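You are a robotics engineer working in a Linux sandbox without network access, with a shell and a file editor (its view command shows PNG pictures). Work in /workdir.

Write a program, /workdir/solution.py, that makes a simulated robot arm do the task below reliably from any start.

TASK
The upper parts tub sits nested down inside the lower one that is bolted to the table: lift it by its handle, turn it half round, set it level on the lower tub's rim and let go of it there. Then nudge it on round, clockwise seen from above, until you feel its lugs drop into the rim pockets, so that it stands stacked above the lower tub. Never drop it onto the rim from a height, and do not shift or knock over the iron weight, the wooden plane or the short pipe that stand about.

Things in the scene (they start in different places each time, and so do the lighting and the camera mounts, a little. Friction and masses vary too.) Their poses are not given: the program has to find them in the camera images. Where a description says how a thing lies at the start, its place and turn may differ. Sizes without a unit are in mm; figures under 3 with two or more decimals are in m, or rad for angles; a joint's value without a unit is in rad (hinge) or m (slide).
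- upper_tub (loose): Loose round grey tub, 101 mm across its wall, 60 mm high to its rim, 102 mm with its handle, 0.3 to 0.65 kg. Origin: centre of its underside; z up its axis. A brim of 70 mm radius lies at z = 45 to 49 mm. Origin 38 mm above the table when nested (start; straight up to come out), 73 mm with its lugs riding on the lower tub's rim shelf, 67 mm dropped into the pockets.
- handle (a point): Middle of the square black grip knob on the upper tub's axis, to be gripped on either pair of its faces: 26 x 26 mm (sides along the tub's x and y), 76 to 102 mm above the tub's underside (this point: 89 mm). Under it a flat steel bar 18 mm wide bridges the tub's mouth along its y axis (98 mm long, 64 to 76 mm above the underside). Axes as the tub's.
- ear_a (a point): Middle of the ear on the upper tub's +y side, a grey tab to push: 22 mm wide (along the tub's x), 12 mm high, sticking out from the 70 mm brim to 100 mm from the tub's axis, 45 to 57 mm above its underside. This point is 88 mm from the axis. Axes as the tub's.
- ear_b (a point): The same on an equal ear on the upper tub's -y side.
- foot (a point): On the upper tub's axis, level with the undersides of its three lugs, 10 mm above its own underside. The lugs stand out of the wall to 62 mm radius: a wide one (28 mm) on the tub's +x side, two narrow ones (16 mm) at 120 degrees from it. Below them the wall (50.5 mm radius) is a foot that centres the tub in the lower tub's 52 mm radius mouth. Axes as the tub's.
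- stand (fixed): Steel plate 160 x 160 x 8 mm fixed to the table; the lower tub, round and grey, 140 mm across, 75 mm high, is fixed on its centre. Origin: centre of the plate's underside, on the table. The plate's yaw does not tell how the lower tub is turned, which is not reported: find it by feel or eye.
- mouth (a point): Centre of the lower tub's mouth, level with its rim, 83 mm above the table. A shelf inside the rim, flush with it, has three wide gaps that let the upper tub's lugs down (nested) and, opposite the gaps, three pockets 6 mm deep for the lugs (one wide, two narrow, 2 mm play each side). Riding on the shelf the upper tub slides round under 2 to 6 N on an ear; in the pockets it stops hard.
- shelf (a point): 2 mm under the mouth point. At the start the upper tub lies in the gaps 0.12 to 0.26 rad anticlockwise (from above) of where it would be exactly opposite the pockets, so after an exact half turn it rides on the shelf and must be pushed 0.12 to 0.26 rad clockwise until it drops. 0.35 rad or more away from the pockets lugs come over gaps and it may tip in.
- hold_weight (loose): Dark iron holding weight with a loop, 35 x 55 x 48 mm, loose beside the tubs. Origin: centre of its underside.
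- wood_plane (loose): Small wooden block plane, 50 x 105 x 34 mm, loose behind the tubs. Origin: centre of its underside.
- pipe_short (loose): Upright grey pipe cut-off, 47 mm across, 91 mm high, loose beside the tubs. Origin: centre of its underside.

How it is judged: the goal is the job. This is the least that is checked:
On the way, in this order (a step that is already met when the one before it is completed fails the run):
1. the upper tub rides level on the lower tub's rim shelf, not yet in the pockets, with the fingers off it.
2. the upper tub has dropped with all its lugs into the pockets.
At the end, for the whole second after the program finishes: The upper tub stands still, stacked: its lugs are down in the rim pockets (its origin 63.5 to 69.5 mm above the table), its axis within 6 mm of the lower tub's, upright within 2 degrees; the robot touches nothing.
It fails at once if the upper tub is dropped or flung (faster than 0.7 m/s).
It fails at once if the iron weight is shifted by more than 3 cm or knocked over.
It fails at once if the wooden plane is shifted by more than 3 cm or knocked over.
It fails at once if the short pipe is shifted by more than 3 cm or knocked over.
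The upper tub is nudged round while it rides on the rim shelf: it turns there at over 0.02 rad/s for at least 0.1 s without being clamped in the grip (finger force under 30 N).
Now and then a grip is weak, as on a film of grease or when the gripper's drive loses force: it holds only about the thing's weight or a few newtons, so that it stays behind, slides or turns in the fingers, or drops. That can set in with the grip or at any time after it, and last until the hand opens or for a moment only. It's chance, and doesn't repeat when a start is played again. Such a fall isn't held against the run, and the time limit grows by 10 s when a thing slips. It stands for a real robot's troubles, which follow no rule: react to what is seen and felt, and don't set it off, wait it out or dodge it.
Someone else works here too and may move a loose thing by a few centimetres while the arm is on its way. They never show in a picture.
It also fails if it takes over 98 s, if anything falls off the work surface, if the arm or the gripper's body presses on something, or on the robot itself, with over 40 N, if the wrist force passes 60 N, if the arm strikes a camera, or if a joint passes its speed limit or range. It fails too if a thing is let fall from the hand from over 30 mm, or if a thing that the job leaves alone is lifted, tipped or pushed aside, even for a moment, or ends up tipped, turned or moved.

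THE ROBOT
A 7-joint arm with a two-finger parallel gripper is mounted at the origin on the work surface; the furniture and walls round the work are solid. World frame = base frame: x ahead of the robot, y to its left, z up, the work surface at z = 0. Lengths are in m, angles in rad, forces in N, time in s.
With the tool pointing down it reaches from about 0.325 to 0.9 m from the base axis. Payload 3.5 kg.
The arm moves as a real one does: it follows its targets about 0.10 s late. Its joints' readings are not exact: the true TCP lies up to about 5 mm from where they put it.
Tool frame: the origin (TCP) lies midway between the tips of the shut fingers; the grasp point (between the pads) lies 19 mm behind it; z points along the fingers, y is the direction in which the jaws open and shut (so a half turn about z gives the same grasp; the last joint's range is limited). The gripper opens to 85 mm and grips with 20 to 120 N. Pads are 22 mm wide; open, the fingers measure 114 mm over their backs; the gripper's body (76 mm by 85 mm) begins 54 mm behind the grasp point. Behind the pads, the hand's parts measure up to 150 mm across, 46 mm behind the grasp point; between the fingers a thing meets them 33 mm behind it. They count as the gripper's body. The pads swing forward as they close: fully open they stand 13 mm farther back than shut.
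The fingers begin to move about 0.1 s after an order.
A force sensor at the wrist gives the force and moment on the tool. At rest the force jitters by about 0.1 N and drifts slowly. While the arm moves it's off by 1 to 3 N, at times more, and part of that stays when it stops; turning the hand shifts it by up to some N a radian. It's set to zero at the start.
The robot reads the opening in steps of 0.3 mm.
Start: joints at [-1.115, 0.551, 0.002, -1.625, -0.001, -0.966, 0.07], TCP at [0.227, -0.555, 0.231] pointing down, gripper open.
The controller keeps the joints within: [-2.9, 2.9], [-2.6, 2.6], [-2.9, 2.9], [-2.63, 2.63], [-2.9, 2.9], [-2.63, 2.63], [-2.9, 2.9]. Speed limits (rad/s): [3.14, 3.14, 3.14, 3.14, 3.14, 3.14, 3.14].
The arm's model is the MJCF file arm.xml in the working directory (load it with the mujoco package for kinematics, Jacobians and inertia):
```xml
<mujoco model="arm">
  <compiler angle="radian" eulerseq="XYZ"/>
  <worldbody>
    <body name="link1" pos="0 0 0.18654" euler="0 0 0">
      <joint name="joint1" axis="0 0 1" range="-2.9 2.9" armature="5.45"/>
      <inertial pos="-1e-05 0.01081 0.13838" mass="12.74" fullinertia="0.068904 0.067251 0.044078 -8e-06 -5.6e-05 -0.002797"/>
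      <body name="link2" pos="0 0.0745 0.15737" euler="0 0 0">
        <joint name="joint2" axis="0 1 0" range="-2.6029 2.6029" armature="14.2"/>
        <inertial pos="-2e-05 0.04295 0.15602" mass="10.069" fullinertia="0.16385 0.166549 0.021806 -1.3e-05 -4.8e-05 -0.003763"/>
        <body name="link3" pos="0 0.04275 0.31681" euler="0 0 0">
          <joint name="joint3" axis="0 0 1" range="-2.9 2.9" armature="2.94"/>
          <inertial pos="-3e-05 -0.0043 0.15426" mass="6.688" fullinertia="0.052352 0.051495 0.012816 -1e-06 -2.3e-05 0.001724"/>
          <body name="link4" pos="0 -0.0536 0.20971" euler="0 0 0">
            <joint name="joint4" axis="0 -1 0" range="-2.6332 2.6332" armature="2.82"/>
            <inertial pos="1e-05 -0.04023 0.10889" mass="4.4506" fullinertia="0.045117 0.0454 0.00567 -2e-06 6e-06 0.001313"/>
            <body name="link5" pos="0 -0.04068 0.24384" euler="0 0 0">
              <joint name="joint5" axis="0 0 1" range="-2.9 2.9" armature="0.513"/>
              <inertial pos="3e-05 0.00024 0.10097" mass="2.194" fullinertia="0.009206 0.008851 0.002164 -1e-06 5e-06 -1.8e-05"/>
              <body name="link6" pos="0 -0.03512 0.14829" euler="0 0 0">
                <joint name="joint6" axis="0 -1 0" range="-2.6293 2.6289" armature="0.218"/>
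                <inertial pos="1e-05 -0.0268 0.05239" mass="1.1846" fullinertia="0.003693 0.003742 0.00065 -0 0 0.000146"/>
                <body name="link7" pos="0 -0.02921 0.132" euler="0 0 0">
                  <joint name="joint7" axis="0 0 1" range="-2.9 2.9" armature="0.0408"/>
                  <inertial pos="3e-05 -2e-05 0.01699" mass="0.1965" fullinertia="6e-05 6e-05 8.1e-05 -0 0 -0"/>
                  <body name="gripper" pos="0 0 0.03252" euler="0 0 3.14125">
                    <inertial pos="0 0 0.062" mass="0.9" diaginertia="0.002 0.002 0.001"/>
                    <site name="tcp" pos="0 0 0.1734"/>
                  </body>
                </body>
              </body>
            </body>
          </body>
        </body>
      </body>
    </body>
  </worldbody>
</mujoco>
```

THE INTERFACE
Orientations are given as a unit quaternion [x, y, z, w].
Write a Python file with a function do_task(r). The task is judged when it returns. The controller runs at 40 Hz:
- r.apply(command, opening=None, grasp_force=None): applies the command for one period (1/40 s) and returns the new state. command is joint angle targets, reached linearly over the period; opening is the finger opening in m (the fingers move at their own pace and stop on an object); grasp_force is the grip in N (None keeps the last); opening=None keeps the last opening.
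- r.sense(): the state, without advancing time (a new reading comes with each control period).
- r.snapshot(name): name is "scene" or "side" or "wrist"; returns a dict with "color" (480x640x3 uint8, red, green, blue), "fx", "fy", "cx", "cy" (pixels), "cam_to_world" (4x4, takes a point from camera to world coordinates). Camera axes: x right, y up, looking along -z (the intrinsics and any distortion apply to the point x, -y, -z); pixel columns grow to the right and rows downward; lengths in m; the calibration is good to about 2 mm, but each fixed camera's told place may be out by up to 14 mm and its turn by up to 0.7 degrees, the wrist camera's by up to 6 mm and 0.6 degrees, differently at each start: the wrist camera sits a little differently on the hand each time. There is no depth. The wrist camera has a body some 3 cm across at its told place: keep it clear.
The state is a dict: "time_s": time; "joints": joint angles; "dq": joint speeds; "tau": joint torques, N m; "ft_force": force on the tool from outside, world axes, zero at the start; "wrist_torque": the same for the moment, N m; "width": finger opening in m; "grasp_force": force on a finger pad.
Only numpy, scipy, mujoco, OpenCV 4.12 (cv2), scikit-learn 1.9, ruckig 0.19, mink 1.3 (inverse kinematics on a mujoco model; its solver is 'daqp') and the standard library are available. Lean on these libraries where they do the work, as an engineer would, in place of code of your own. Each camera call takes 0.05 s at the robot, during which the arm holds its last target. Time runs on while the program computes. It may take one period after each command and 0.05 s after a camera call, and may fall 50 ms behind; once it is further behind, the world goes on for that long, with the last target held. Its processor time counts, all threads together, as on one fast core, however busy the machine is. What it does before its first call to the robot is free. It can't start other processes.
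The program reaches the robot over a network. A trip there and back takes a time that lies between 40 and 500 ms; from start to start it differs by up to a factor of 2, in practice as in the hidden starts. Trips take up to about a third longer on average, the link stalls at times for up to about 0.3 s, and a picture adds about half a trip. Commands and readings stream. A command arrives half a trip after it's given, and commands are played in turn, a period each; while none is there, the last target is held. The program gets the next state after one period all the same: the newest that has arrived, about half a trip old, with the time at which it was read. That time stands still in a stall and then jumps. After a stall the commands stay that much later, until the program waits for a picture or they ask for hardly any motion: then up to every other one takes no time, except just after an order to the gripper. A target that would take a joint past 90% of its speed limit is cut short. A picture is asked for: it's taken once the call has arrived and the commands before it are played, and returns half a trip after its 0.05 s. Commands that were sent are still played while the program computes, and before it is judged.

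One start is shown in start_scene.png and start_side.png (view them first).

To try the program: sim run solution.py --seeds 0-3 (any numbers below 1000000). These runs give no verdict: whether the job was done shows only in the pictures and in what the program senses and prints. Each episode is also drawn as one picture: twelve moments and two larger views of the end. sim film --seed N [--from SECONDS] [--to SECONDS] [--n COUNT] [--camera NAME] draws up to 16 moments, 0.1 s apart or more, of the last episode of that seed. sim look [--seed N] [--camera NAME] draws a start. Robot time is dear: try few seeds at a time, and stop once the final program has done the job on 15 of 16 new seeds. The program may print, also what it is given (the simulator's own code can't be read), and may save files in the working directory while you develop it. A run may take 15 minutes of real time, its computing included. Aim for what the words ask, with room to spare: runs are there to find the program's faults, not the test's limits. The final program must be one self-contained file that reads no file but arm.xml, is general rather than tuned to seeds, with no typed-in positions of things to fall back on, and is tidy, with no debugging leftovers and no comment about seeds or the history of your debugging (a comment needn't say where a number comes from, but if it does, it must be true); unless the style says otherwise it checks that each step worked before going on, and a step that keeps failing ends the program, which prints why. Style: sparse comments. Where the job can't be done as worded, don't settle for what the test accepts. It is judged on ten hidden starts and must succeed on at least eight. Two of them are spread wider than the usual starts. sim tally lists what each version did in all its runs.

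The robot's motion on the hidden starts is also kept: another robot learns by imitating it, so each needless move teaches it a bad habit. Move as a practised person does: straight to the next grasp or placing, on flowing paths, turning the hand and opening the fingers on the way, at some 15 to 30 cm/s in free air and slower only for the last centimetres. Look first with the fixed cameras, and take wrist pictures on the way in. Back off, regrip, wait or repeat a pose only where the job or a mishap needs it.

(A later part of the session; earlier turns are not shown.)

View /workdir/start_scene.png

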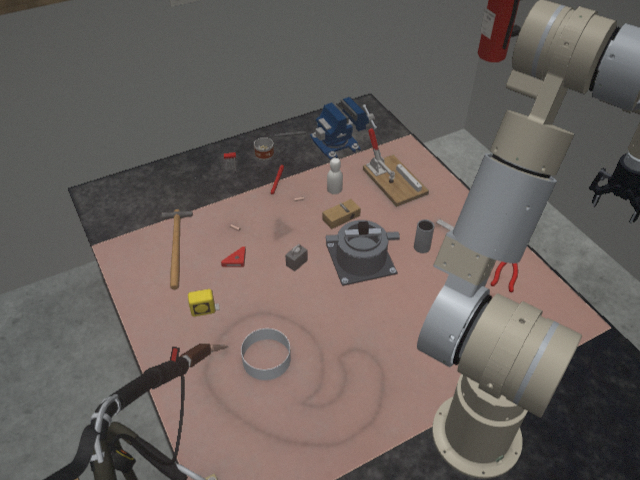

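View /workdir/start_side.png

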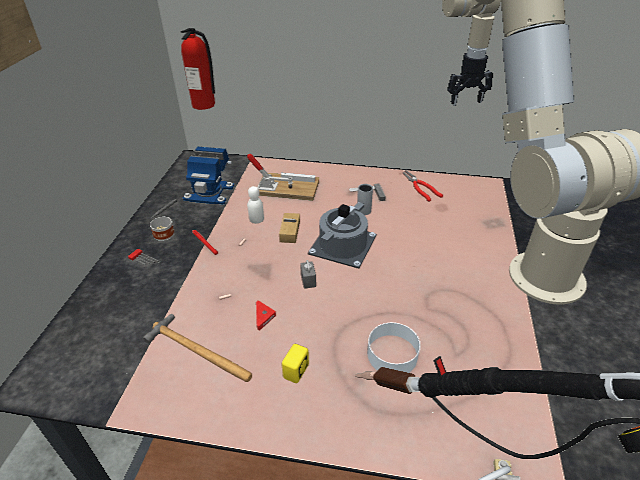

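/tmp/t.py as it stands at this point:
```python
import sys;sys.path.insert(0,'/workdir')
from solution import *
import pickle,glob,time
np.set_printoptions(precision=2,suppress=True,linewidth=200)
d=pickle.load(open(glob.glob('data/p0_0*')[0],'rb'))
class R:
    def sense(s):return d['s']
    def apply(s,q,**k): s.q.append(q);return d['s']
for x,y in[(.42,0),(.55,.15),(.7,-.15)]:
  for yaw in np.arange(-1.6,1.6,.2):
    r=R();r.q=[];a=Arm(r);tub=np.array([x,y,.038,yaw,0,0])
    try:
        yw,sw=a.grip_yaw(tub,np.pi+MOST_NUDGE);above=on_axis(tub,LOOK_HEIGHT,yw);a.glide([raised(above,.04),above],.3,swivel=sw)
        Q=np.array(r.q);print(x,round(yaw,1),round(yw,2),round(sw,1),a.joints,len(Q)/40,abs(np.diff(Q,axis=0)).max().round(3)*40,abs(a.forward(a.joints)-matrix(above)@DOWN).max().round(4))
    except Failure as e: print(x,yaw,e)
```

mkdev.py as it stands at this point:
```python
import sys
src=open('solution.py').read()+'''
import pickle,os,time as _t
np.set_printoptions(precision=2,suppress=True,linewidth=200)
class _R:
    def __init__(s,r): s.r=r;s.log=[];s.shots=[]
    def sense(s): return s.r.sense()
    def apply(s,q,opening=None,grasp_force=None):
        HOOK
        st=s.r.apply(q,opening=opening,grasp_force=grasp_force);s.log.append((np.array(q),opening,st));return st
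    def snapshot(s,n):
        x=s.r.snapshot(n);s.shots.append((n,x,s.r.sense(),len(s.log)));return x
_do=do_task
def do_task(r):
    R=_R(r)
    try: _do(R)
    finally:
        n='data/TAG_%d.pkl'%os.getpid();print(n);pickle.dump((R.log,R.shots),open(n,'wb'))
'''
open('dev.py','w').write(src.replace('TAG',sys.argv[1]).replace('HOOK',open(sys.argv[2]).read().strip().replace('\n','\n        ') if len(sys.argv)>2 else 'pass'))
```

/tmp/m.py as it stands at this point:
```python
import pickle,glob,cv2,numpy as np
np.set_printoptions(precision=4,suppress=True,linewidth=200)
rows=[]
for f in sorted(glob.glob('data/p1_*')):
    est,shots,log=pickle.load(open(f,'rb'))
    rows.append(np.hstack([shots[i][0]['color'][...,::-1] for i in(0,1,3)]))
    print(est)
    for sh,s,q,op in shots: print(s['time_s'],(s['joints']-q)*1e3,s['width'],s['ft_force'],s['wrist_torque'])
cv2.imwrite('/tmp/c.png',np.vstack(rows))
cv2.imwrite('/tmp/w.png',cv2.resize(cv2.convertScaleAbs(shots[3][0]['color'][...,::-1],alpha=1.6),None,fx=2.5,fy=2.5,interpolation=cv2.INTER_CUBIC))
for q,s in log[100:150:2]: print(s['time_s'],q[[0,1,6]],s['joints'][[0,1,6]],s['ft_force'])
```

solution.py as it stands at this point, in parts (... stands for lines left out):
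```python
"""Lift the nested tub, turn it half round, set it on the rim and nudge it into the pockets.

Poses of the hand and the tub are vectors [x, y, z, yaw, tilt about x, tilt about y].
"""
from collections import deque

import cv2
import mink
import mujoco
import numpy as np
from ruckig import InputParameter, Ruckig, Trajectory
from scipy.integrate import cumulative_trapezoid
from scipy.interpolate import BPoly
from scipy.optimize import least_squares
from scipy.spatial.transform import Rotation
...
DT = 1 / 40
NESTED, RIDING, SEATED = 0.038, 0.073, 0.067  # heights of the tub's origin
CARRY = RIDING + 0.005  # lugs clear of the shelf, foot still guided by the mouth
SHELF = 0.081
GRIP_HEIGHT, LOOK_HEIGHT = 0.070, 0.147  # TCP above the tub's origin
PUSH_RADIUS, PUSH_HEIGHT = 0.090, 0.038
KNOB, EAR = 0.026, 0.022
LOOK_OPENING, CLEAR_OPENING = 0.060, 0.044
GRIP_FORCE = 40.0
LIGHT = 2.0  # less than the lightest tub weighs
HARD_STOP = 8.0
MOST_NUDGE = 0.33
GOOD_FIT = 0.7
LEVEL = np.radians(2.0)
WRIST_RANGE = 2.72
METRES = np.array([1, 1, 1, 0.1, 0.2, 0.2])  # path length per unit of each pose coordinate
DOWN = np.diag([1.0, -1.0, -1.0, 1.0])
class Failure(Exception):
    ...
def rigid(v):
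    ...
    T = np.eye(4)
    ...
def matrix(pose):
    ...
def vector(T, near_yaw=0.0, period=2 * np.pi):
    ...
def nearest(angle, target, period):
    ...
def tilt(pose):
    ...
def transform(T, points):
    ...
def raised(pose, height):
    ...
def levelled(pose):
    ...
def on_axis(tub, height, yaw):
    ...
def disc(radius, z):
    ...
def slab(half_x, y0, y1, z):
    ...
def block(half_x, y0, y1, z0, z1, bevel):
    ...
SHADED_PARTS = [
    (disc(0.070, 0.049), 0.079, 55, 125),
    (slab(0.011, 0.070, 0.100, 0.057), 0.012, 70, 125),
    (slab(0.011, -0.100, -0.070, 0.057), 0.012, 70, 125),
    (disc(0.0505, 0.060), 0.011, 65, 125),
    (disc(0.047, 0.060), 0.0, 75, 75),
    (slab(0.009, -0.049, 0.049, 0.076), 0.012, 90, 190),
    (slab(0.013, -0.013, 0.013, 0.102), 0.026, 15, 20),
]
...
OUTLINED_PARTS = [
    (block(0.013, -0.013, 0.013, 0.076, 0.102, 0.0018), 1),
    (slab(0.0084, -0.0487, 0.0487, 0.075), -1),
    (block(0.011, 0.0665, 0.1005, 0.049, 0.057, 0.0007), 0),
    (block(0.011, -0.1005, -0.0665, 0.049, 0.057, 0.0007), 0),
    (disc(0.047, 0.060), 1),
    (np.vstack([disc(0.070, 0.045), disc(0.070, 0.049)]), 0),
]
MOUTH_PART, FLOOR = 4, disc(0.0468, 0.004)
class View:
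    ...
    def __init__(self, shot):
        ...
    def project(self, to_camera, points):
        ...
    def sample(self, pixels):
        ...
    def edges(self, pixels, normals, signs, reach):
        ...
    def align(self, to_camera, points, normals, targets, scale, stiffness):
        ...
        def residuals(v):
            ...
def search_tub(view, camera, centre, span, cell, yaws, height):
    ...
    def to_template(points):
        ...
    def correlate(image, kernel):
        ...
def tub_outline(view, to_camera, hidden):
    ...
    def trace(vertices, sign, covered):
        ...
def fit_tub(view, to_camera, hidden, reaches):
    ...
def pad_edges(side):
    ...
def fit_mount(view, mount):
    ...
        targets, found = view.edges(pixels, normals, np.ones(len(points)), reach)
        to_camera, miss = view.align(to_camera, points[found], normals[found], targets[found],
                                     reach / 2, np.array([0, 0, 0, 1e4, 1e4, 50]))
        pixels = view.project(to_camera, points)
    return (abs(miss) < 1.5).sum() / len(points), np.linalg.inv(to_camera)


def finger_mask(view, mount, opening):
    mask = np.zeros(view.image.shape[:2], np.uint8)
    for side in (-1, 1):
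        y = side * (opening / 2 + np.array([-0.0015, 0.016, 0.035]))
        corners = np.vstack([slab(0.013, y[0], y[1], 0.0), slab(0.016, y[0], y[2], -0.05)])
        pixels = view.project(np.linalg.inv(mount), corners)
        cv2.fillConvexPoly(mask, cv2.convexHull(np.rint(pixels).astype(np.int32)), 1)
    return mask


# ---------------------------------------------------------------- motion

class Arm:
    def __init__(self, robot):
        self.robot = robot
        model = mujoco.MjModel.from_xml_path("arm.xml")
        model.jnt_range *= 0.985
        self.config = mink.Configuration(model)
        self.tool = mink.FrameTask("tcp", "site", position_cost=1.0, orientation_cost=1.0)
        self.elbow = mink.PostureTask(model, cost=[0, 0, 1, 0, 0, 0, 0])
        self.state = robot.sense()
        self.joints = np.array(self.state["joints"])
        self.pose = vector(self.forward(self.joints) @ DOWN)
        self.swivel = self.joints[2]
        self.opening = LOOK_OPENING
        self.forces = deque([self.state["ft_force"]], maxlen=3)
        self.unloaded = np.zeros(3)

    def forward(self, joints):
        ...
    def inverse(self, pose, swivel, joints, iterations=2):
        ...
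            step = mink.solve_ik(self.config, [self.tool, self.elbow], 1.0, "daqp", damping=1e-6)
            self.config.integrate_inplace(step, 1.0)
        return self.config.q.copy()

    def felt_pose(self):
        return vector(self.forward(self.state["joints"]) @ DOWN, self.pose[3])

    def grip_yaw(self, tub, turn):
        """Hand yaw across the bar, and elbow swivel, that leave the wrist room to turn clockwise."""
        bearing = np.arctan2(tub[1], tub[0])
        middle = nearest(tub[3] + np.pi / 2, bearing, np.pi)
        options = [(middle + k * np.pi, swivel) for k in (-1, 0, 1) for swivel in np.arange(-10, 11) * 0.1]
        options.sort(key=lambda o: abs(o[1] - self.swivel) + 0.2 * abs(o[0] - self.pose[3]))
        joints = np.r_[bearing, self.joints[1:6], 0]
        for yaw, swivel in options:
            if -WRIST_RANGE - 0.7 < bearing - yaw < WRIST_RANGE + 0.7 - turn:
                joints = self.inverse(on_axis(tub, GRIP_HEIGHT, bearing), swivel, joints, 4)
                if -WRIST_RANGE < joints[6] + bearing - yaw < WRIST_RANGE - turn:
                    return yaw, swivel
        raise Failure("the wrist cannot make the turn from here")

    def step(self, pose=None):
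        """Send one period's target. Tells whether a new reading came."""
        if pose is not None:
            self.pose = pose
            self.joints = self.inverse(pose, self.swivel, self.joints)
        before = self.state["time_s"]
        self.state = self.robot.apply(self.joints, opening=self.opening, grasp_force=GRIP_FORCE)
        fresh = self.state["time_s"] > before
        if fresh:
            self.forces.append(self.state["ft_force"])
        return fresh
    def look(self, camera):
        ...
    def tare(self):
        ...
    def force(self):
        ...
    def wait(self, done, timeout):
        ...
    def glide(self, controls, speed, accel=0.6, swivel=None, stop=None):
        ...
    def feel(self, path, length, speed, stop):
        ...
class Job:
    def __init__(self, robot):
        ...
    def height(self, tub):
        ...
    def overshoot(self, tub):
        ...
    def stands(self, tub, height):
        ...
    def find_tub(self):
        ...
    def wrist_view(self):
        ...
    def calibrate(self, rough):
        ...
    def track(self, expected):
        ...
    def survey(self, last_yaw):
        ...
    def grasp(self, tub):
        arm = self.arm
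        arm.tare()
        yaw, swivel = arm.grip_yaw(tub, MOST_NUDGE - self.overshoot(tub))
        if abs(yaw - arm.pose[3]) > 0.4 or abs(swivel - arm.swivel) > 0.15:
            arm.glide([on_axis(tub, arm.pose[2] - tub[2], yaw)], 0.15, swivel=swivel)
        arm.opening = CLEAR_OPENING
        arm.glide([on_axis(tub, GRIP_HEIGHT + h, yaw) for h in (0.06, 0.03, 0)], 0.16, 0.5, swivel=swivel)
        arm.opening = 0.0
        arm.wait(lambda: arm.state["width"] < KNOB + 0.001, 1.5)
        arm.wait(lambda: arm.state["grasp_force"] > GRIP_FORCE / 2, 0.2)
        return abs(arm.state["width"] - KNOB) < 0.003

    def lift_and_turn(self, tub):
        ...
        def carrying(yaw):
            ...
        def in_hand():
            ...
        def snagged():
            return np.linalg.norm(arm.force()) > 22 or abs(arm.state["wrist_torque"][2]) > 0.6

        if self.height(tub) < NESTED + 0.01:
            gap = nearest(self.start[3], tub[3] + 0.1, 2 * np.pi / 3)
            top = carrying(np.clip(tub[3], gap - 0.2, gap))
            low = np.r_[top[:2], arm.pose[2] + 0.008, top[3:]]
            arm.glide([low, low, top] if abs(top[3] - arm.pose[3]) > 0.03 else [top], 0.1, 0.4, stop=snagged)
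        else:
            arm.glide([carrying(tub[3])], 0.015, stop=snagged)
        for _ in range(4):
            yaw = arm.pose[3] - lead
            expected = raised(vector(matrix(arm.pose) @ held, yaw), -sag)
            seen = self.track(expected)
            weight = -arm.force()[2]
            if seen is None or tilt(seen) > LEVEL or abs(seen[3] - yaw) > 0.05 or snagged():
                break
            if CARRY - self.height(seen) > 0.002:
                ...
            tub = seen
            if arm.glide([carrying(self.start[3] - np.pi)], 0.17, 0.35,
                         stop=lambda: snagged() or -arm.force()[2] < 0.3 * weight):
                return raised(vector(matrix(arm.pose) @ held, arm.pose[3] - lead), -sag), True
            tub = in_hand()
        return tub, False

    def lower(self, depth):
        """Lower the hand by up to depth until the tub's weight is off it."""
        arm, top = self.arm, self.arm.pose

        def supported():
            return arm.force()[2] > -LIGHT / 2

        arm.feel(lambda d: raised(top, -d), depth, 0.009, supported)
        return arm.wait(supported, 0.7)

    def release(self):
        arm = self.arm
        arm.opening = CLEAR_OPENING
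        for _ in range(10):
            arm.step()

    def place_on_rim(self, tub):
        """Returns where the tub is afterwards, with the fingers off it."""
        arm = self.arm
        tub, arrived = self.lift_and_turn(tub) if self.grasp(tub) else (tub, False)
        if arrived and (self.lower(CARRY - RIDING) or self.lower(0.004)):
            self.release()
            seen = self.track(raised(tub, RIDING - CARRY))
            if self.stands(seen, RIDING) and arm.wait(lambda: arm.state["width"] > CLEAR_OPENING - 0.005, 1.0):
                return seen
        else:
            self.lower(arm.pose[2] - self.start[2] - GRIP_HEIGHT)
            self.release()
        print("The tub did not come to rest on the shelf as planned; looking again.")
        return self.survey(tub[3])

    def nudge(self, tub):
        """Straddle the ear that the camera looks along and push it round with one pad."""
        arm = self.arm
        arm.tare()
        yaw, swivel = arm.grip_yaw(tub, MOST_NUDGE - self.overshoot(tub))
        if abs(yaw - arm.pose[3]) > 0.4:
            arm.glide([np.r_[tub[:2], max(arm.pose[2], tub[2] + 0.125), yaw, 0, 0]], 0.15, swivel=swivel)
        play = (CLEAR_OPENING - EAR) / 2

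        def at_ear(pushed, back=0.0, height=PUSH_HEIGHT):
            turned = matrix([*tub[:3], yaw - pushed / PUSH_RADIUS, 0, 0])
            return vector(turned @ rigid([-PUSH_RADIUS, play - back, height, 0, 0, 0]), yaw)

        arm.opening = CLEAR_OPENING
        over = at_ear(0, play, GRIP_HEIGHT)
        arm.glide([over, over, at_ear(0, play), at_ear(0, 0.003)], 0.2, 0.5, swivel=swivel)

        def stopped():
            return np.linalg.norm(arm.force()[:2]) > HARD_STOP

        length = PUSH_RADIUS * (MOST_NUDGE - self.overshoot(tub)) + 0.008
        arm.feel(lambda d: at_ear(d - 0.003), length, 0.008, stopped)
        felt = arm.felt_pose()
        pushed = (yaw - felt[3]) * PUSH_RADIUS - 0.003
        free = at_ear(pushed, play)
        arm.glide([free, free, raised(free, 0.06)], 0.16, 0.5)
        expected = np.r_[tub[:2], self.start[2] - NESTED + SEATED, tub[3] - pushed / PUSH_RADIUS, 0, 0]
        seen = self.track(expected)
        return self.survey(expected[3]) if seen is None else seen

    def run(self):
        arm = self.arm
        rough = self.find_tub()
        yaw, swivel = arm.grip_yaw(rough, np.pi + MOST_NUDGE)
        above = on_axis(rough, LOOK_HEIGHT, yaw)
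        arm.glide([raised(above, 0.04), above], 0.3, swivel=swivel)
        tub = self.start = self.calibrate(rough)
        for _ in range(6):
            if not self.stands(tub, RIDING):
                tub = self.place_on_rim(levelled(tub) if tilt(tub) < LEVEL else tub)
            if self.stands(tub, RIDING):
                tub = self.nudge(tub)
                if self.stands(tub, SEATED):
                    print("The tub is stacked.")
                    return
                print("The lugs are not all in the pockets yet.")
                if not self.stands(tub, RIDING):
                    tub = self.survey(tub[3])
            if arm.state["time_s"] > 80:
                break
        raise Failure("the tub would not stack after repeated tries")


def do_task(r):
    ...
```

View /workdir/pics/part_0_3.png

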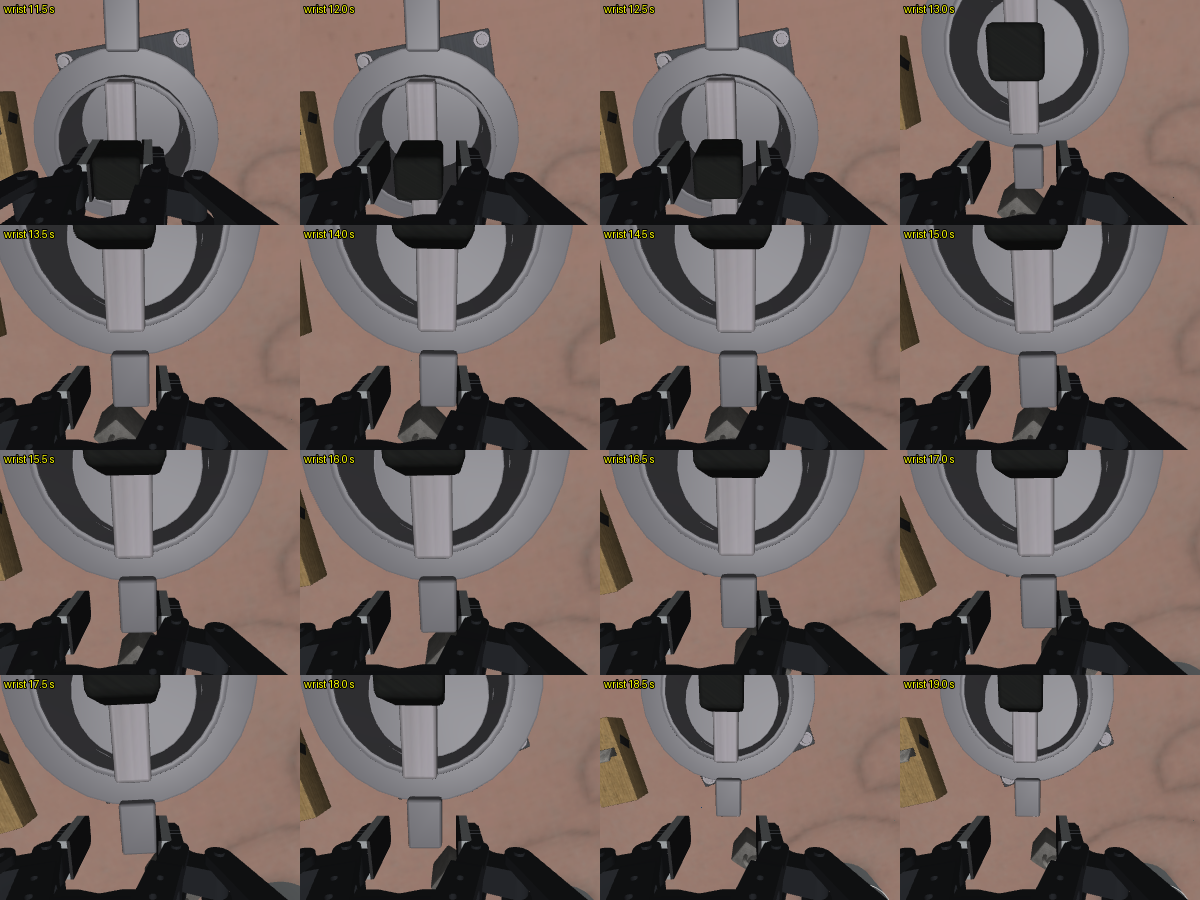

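```bash
cd /workdir; python - <<'E'
s=open('solution.py').read()
a=s.index('    def grip_yaw');b=s.index('    def step(')
s=s[:a]+'''    def grip_yaw(self, tub, turn):
        """Hand yaw across the bar, and elbow swivel, that leave the wrist room to turn clockwise."""
        bearing = np.arctan2(tub[1], tub[0])
        radial = on_axis(tub, GRIP_HEIGHT, bearing)

        @cache
        def posture(notch):
            if notch == 0:
                return self.inverse(radial, 0.0, np.r_[bearing, self.home[1:]], 6)
            return self.inverse(radial, 0.1 * notch, posture(notch - np.sign(notch)))

        middle = nearest(tub[3] + np.pi / 2, bearing, np.pi)
        options = [(middle + k * np.pi, notch) for k in (-1, 0, 1) for notch in range(-12, 13)]
        options.sort(key=lambda o: abs(0.1 * o[1] - self.swivel) + 0.2 * abs(o[0] - self.pose[3]))
        for yaw, notch in options:
            if -WRIST_RANGE < posture(notch)[6] + bearing - yaw < WRIST_RANGE - turn:
                return yaw, 0.1 * notch
        raise Failure("the wrist cannot make the turn from here")

'''+s[b:]
s=s.replace("self.joints = np.array(self.state","self.joints = self.home = np.array(self.state")
s=s.replace("from collections import deque\n","from collections import deque\nfrom functools import cache\n")
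a=s.index('        def stopped():');b=s.index('        felt = arm.felt_pose()')
s=s[:a]+'''        def push():
            """The force on the ear, from the wrist's moment, which is steadier than its force."""
            return (unloaded - arm.state["wrist_torque"]) @ matrix(arm.pose)[:3, 0] / WRIST_LEVER

        def in_pockets():
            """The push gives way for an instant as the lugs drop, then meets the pockets' ends."""
            pushes.append(push())
            sliding = np.median(pushes)
            turned = self.overshoot(tub) + yaw - arm.felt_pose()[3]
            dropped = turned > 0.06 and sliding > 1.2 and pushes[-1] < 0.5 * sliding
            if dropped or pushes[-1] > HARD_STOP: print('pockets', arm.state['time_s'], turned, np.array(pushes))  # DEV
            return dropped or pushes[-1] > HARD_STOP

        pushes = deque(maxlen=10)
        length = PUSH_RADIUS * (MOST_NUDGE - self.overshoot(tub)) + 0.008
        arm.feel(lambda d: at_ear(d - 0.003), length, 0.008, in_pockets)
'''+s[b:]
s=s.replace('''        arm.tare()
        yaw, swivel = arm.grip_yaw(tub, MOST_NUDGE - self.overshoot(tub))
        if abs(yaw - arm.pose[3]) > 0.4:
''','''        unloaded = np.array(arm.state["wrist_torque"])
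        yaw, swivel = arm.grip_yaw(tub, MOST_NUDGE - self.overshoot(tub))
        if abs(yaw - arm.pose[3]) > 0.4:
''')
s=s.replace('''        felt = arm.felt_pose()
        pushed = (yaw - felt[3]) * PUSH_RADIUS - 0.003
''','''        pushed = (yaw - arm.felt_pose()[3]) * PUSH_RADIUS
''')
s=s.replace("HARD_STOP = 8.0","HARD_STOP = 9.0\nWRIST_LEVER = 0.2  # from the force sensor to the pads")
a=s.index('    def lower(');b=s.index('    def release')
s=s[:a]+'''    def lower(self, depth, until):
        """Lower the hand by up to depth, until it is pushed up by the given force. Is the weight off it?"""
        arm, top = self.arm, self.arm.pose
        arm.feel(lambda d: raised(top, -d), depth, 0.009, lambda: arm.force()[2] > until)
        return arm.wait(lambda: arm.force()[2] > -LIGHT / 2, 0.7)

'''+s[b:]
s=s.replace("self.lower(CARRY - RIDING) or self.lower(0.004)","self.lower(CARRY - RIDING, LIGHT) or self.lower(0.004, LIGHT)")
s=s.replace("self.start[2] - GRIP_HEIGHT)","self.start[2] - GRIP_HEIGHT, -LIGHT / 2)")
s=s.replace("above], 0.3, swivel","above], 0.3, 0.8, swivel")
a=s.index('def finger_mask');b=s.index('# -------',a)
s=s[:a]+'''def finger_mask(view, mount, opening):
    """The part of a wrist picture that the hand covers."""
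    mask = np.zeros(view.image.shape[:2], np.uint8)
    parts = [np.vstack([slab(0.02, -0.06, 0.06, -0.052), slab(0.036, -0.06, 0.06, -0.075)])]
    for side in (-1, 1):
        face, back, knuckle = side * (opening / 2 + np.array([-0.0015, 0.016, 0.035]))
        parts.append(np.vstack([slab(0.013, face, back, 0.0), slab(0.016, face, knuckle, -0.05)]))
    for corners in parts:
        pixels = view.project(np.linalg.inv(mount), corners)
        cv2.fillConvexPoly(mask, cv2.convexHull(np.rint(pixels).astype(np.int32)), 1)
    return mask


'''+s[b:]
open('solution.py','w').write(s)
E
export OMP_NUM_THREADS=1; python /tmp/t.py | awk 'NR%16<5'
cat > /tmp/o.py <<'E'
import sys;sys.path.insert(0,'/workdir')
from solution import *
import pickle,glob
rows=[]
for f in ['data/b_1420.pkl','data/b_1416.pkl']:
    log,shots=pickle.load(open(f,'rb'))
    class R:
        i=0
        def sense(s):return shots[max(s.i-1,0)][2]
        def snapshot(s,n):s.i+=1;return shots[s.i-1][1]
    r=R();j=Job(r);t=j.start=j.calibrate(j.find_tub());ims=[]
    for e in [raised(t,.04),raised(t,.035)-[0,0,0,np.pi,0,0],raised(t,.029)-[0,0,0,np.pi+.23,0,0]]:
        p=j.track(e);r.i-=1;v,h,hid=j.wrist_view();T=np.linalg.inv(h@j.mount)@matrix(p);P,n,sg=tub_outline(v,T,hid);uv=v.project(T,P);tg,ok=v.edges(uv,n,sg,3)
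        im=(v.image[...,::-1]*1.3).clip(0,255).astype('u1');im[hid>0,0]=120
        for a,b,o in zip(uv,tg,ok):cv2.circle(im,tuple(np.rint(a).astype(int)),1,(0,255,0) if o and np.linalg.norm(a-b)<1.5 else (0,0,255),-1)
        ims.append(im)
    rows.append(np.hstack(ims))
cv2.imwrite('/tmp/c.png',np.vstack(rows))
E
python /tmp/o.py | grep track
```

View /tmp/c.png

```text
0.42 -1.6 -0.03 -0.8 [ 0.61  0.71 -0.8  -1.9   0.69 -0.83 -0.53] 2.95 1.0 0.0
0.42 -1.4 0.17 -0.6 [ 0.51  0.59 -0.6  -1.96  0.48 -0.74 -0.54] 2.95 0.9199999999999999 0.0
0.42 -1.2 0.37 -0.4 [ 0.39  0.49 -0.4  -2.02  0.29 -0.69 -0.56] 2.975 0.8400000000000001 0.0
0.42 -1.0 0.57 -0.3 [ 0.32  0.45 -0.3  -2.05  0.21 -0.67 -0.68] 2.975 0.8 0.0
0.42 1.4 2.97 0.2 [-0.06  0.31  0.2  -2.21 -0.1  -0.63 -2.76] 3.325 1.36 0.0
0.55 -1.6 3.11 0.1 [ 0.27  0.54  0.1  -1.79 -0.07 -0.82 -2.71] 3.875 1.04 0.0
0.55 -1.4 3.31 0.3 [ 0.13  0.5   0.3  -1.86 -0.2  -0.81 -2.78] 3.9 1.08 0.0
0.55 -1.2 0.37 -0.9 [ 0.78  0.96 -0.9  -1.49  0.81 -1.09 -0.67] 3.575 0.8400000000000001 0.0
0.55 -1.0 0.57 -0.6 [ 0.68  0.79 -0.6  -1.56  0.52 -0.95 -0.66] 3.575 0.8 0.0
0.55 1.4 2.97 0.0 [ 0.34  0.56 -0.   -1.76  0.   -0.82 -2.63] 3.85 1.0 0.0
0.7 -1.6 -0.03 -1.2 [ 0.17  1.28 -1.2  -1.    1.13 -1.43 -0.72] 3.05 1.0 0.0
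0.7 -1.4 0.17 -0.7 [ 0.11  1.05 -0.7  -1.08  0.64 -1.21 -0.71] 3.05 0.64 0.0
0.7 -1.2 0.37 -0.4 [ 0.03  0.92 -0.4  -1.16  0.35 -1.12 -0.75] 3.075 0.6 0.0
0.7 -1.0 0.57 -0.1 [-0.1   0.82 -0.1  -1.26  0.08 -1.07 -0.78] 3.1 0.52 0.0
0.7 1.4 2.97 0.6 [-0.51  0.7   0.6  -1.51 -0.43 -1.07 -2.78] 3.425 1.1600000000000001 0.0
track 8.4667 0.93 [-0.64192693 -0.02993648  0.91512998  3.28845149 -1.04054989  5.73560983] [ 2.38988465  0.95917592 -5.93569181]
track 12.75 0.91 [  1.02606207   0.1516953    1.36175792   4.69521781   4.05478358
track 19.2 0.95 [  1.34218139  -0.29927975   0.39493791  15.03184646  -6.34176984
track 7.8 0.87 [-0.410793   -0.18726373  0.6748577  10.06881279 -1.53499776  5.90887862] [-0.57485202 -0.67954439 -5.56155719]
track 12.0167 0.88 [  0.92093012   0.12026978   1.1947124   11.06564929   3.06325623
track 18.75 0.96 [  1.41964756  -0.30678786   0.51124051  15.92556009  -6.23256714
```

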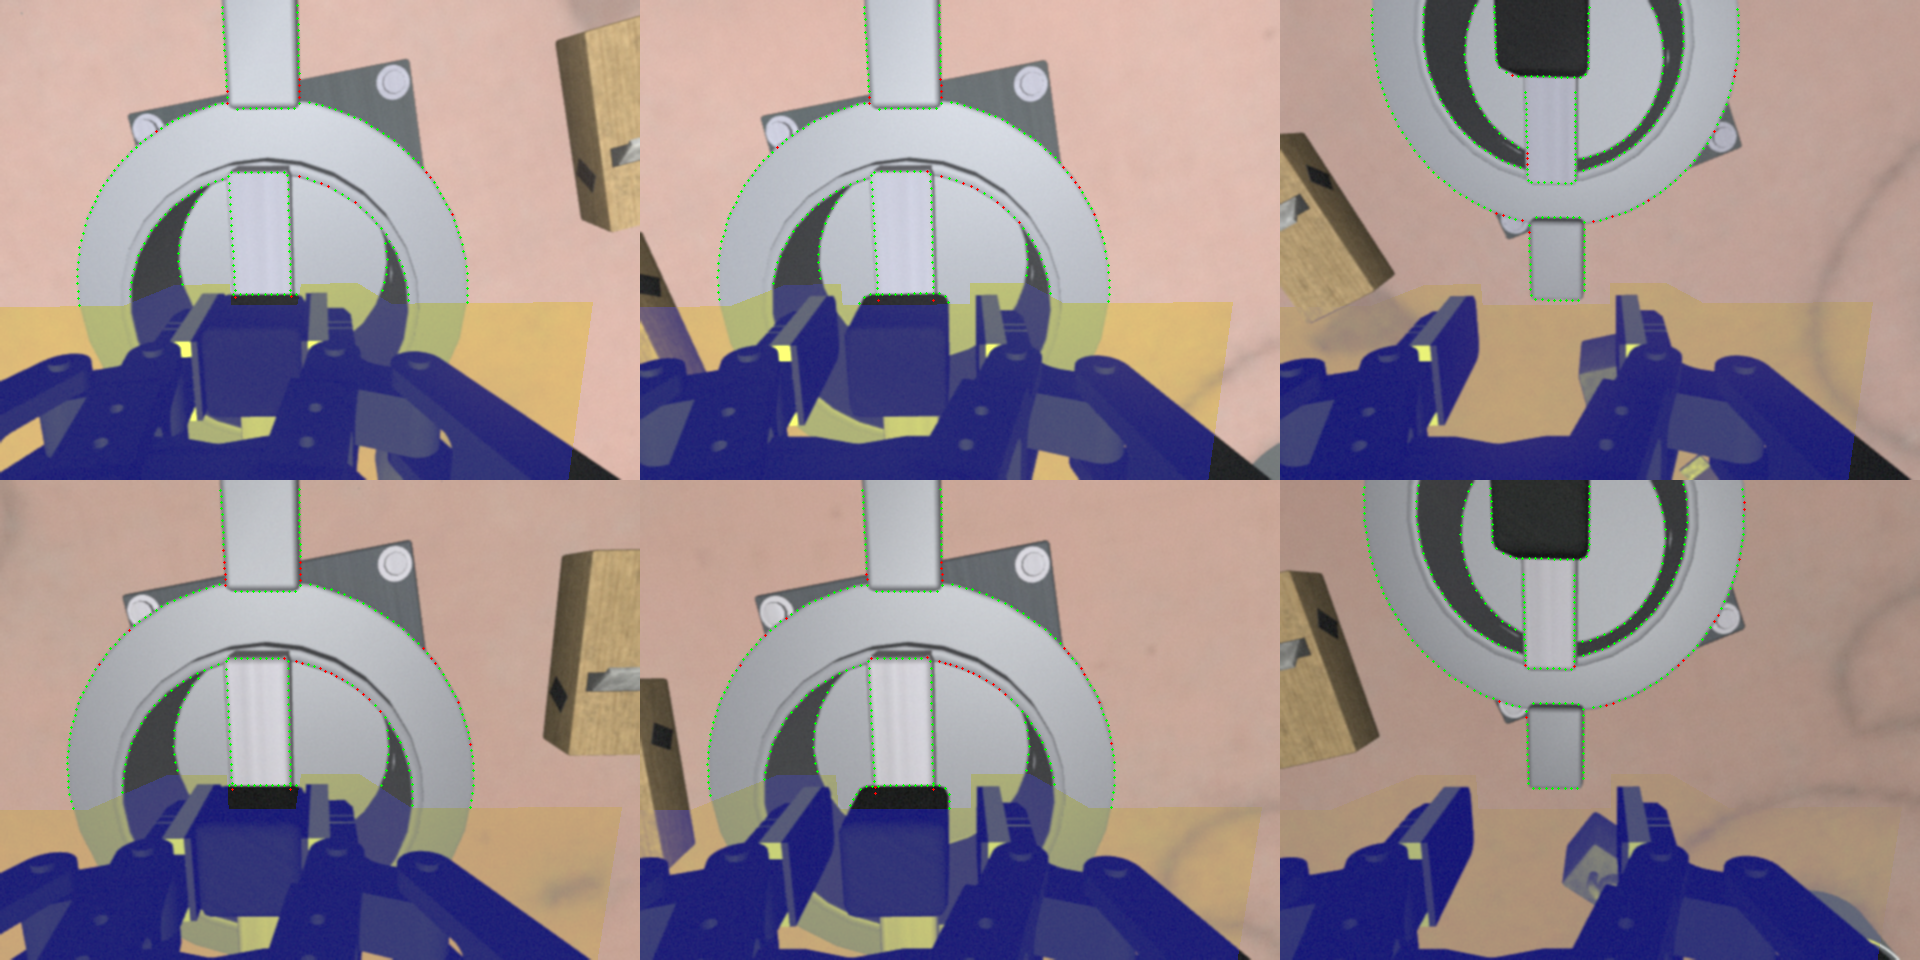

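```bash
cd /workdir; python - <<'E'
s=open('solution.py').read()
s=s.replace("[np.vstack([slab(0.02, -0.06, 0.06, -0.052), slab(0.036, -0.06, 0.06, -0.075)])]","[slab(0.019, -0.06, 0.06, -0.073)]")
s=s.replace("self.height(seen) > 0.002:","self.height(seen) > 0.0013:")
open('solution.py','w').write(s)
E
cat > hook.txt <<'E'
if not hasattr(s,'sc'):
    k=0
    while True:
        try: os.mkdir('data/tk%d'%k);break
        except FileExistsError: k+=1
    s.sc=[(-1,999),(0.7,999),(1.7,999),(1.1,5),(2.3,6),(2.8,999),(0.25,5),(1.35,999),(2.0,5),(0.5,6),(2.55,999),(3.1,5)][k%12];s.q0=None;s.n=0;print('scenario',s.sc)
if opening==0 and s.n<s.sc[1]:
    if s.q0 is None: s.q0=q[6]
    if q[6]-s.q0>s.sc[0]: opening=0.0272;s.n+=1
elif s.q0 is not None: s.n=9999
E
python mkdev.py c hook.txt; sim run dev.py --seeds 5-10
```

```text
seed 5: ran (24.07 s, 0.52 s of it while the program computed)
  peaks (forces smoothed over 0.04 s; joint_speed as a share of its limit): {'wrist_N': 7.33, 'joint_speed': 0.59}
  printed:
    coarse [(0.64, array([ 0.62,  0.05, -0.26])), (0.58, array([ 0.61,  0.06, -0.26]))]
    scenario (1.7, 999)
    mount 4.95 0.84 1.0 [-4.38 -1.01 -2.26] [ 614.12   46.97   35.81 -389.25    0.02   -0.01]
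    track 7.9833 0.87 [ -0.38  -0.48   1.28 -10.64  -4.6    6.63] [ 0.11  0.03 -4.8 ]
    track 10.45 0.19 [ -1.61   2.53 -27.24  51.95  20.46  30.94] [ 0.32  2.27 -0.17]
    The tub did not come to rest on the shelf as planned; looking again.
    survey 11.9833 [0.88] [    1.81     0.87    -0.16 -2296.15     4.25   -12.85]
    track 15.4833 0.9 [-0.19  0.93  1.   -5.   10.99 -6.04] [-2.71 -1.66 -6.15]
    track 18.2 0.88 [  1.03  -0.34   1.34  -5.95   2.6  -14.4 ] [ 0.11 -0.22  0.42]
    pockets 21.1417 0.07461128378568915 [3.72 3.74 3.84 3.59 3.6  3.6  3.62 3.41 2.58 1.69]
    track 22.6583 0.94 [ -2.57  -0.81   0.32 -48.92  -5.98  -9.24] [ 0.39 -0.15  0.12]
    The tub is stacked.
    data/c_1580.pkl
seed 6: ran (25.99 s, 0.67 s of it while the program computed)
  peaks (forces smoothed over 0.04 s; joint_speed as a share of its limit): {'wrist_N': 7.55, 'joint_speed': 0.56}
  printed:
    coarse [(0.66, array([ 0.64, -0.04,  0.  ])), (0.54, array([ 0.61, -0.04,  0.  ]))]
    scenario (0.7, 999)
    mount 4.6167 0.9 1.0 [-0.46 -1.41  4.47] [ 610.77  -48.89   36.33 -126.8     0.     -0.01]
    track 7.7833 0.91 [-0.38 -0.53  0.69 -1.75 -3.06  3.43] [ 0.24  0.83 -4.35]
    track 9.375 0.88 [  1.6    0.24  -4.57 167.16   3.78 -22.19] [0.87 3.13 0.99]
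    The tub did not come to rest on the shelf as planned; looking again.
    survey 11.0167 [0.89] [    2.66    -0.28    33.68 -1358.93   -36.24   -65.43]
    track 15.0917 0.93 [-0.82 -0.15  0.08 -3.42  0.76  4.66] [ 0.25  0.06 -4.09]
    track 18.4583 0.89 [  0.22   0.45   0.8   -2.97  -0.4  -12.03] [2.35 0.08 0.27]
    pockets 23.0 0.18879193234288882 [2.18 2.14 2.28 2.27 2.28 2.26 2.09 2.07 2.03 1.02]
    track 24.5667 0.96 [ -1.28  -0.95   0.63 -56.    -5.55 -10.83] [ 2.65 -0.51  0.04]
    The tub is stacked.
    data/c_1582.pkl
seed 7: ran (25.56 s, 0.71 s of it while the program computed)
  peaks (forces smoothed over 0.04 s; joint_speed as a share of its limit): {'wrist_N': 18.37, 'joint_speed': 0.59}
  printed:
    coarse [(0.62, array([0.45, 0.03, 0.  ])), (0.58, array([0.47, 0.04, 0.  ]))]
    scenario (-1, 999)
    mount 4.55 0.85 0.9852941176470589 [-0.96  3.16  1.35] [469.02  21.97  35.74 -34.56   0.02  -0.01]
    track 8.8083 0.24 [ -7.21  -0.13  -8.98 -34.96  -9.1  108.43] [-0.24 -0.11 -0.45]
    The tub did not come to rest on the shelf as planned; looking again.
    survey 10.3 [0.91] [-0.73  0.18 -0.2  -5.05 -0.23  0.89]
    track 13.9 0.92 [-0.17 -0.44  0.67 -1.24 -1.58  1.58] [ 1.98  0.28 -4.13]
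    track 17.85 0.93 [  0.95   0.58   1.03  -1.68   0.7  -12.27] [ 1.53  0.21 -0.1 ]
    pockets 22.5917 0.2192581063068646 [5.14 5.82 6.24 6.81 7.21 7.72 8.13 8.41 8.89 9.19]
    track 24.1167 0.95 [  0.77  -0.51   0.68  28.46  -3.52 -13.31] [ 1.47 -0.25  0.02]
    The tub is stacked.
    data/c_1581.pkl
seed 8: ran (27.13 s, 0.64 s of it while the program computed)
  peaks (forces smoothed over 0.04 s; joint_speed as a share of its limit): {'wrist_N': 11.47, 'joint_speed': 0.72}
  printed:
    coarse [(0.68, array([0.53, 0.14, 0.  ])), (0.59, array([0.51, 0.13, 0.  ]))]
    scenario (1.1, 5)
    mount 5.775 0.9 1.0 [0.96 3.02 1.55] [519.18 148.72  35.88  17.29   0.    -0.01]
    track 9.1833 0.84 [-0.17 -0.44  1.   -2.83 -5.68  2.34] [ 0.17 -0.12 -3.79]
    track 11.4167 0.6 [ 2.04  0.78 -4.7  29.58  1.97 -7.07] [-2.44 -0.55 -3.33]
    The tub did not come to rest on the shelf as planned; looking again.
    survey 14.1417 [0.87] [    1.78     0.87    -0.5  -2141.14     6.62    -8.37]
    track 17.6 0.86 [-0.26  1.06  1.2   0.93 10.05 -5.45] [-1.68 -2.39 -3.49]
    track 20.475 0.88 [  0.99   0.05   0.65  -3.12   0.86 -14.13] [-1.74  0.38  0.15]
    pockets 23.9 0.09939054794088609 [ 1.62  1.52  1.48  1.52  1.45  1.41  1.41  1.41  1.02 -0.14]
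    track 25.6167 0.88 [ -1.52  -1.15   0.37 -75.29  -2.49 -14.91] [-1.83  0.73  0.25]
    The tub is stacked.
    data/c_1583.pkl
seed 9: ran (27.21 s, 0.61 s of it while the program computed)
  peaks (forces smoothed over 0.04 s; joint_speed as a share of its limit): {'wrist_N': 8.79, 'joint_speed': 0.57}
  printed:
    coarse [(0.64, array([ 0.58, -0.01,  0.26])), (0.66, array([0.59, 0.01, 0.26]))]
    scenario (2.3, 6)
    mount 5.175 0.86 1.0 [ 0.08 -1.73  2.22] [594.37 -22.33  35.41 255.56   0.    -0.01]
    track 8.6333 0.9 [-0.49 -0.83  0.94 -2.36 -6.28  2.63] [ 0.58  0.31 -5.28]
    track 11.4917 0.25 [ -3.14   3.35 -32.    44.52  74.22 104.45] [ 1.91 -1.11 -0.02]
    The tub did not come to rest on the shelf as planned; looking again.
    survey 13.2 [0.89] [    2.33    -0.61     0.01 -2494.29    -1.15   -11.55]
    track 17.95 0.83 [-1.31  1.93  0.95 -2.59  7.87 -2.83] [ 0.09  1.14 -4.38]
    track 20.8583 0.86 [ 0.13  2.1   1.43 -1.88  5.95 -9.6 ] [0.26 0.28 0.3 ]
    pockets 24.025 0.07097686054347396 [2.39 2.41 2.37 2.44 2.42 2.48 2.46 2.45 2.34 0.27]
    track 25.7667 0.94 [ -0.82  -2.23   1.03 -60.07  -9.77 -11.91] [-0.06  0.02  0.03]
    The tub is stacked.
    data/c_1612.pkl
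seed 10: ran (25.52 s, 0.5 s of it while the program computed)
  peaks (forces smoothed over 0.04 s; joint_speed as a share of its limit): {'wrist_N': 27.26, 'joint_speed': 0.56}
  printed:
    coarse [(0.66, array([0.61, 0.03, 0.  ])), (0.5, array([0.61, 0.04, 0.  ]))]
    scenario (2.8, 999)
    mount 5.1583 0.89 1.0 [ 3.16  4.   -2.58] [614.1   20.02  36.3  -56.69   0.01   0.  ]
    track 8.3417 0.89 [-0.54 -0.31  0.59 -1.41 -1.38  5.51] [ 0.69  0.28 -5.61]
    track 11.4667 0.89 [  1.37   0.41  -4.14  75.55  -1.02 -14.46] [-1.28  0.93 -1.34]
    The tub did not come to rest on the shelf as planned; looking again.
    survey 13.1917 [0.93] [    1.9      0.16    35.26 -3075.48     0.22   -12.71]
    track 16.05 0.88 [-0.    0.48 -0.29 -2.31 -0.05 -5.26] [-0.26 -0.62 -6.  ]
    track 18.8667 0.89 [  0.29   0.16   0.75  -2.8   -1.28 -12.61] [ 0.19 -0.47  0.01]
    pockets 22.5333 0.12821618940440405 [3.64 3.65 3.67 3.76 3.61 3.54 3.54 3.4  3.29 0.25]
    track 24.1167 0.98 [ -0.83  -0.26   0.72 -54.03  -3.03 -12.6 ] [ 0.06 -0.25  0.24]
    The tub is stacked.
    data/c_1620.pkl
seed 5 drawn, picture: /workdir/pics/film_23_5.png
seed 6 drawn, picture: /workdir/pics/film_23_6.png
seed 7 drawn, picture: /workdir/pics/film_23_7.png
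seed 8 drawn, picture: /workdir/pics/film_23_8.png
seed 9 drawn, picture: /workdir/pics/film_23_9.png
seed 10 drawn, picture: /workdir/pics/film_23_10.png
6 run
```

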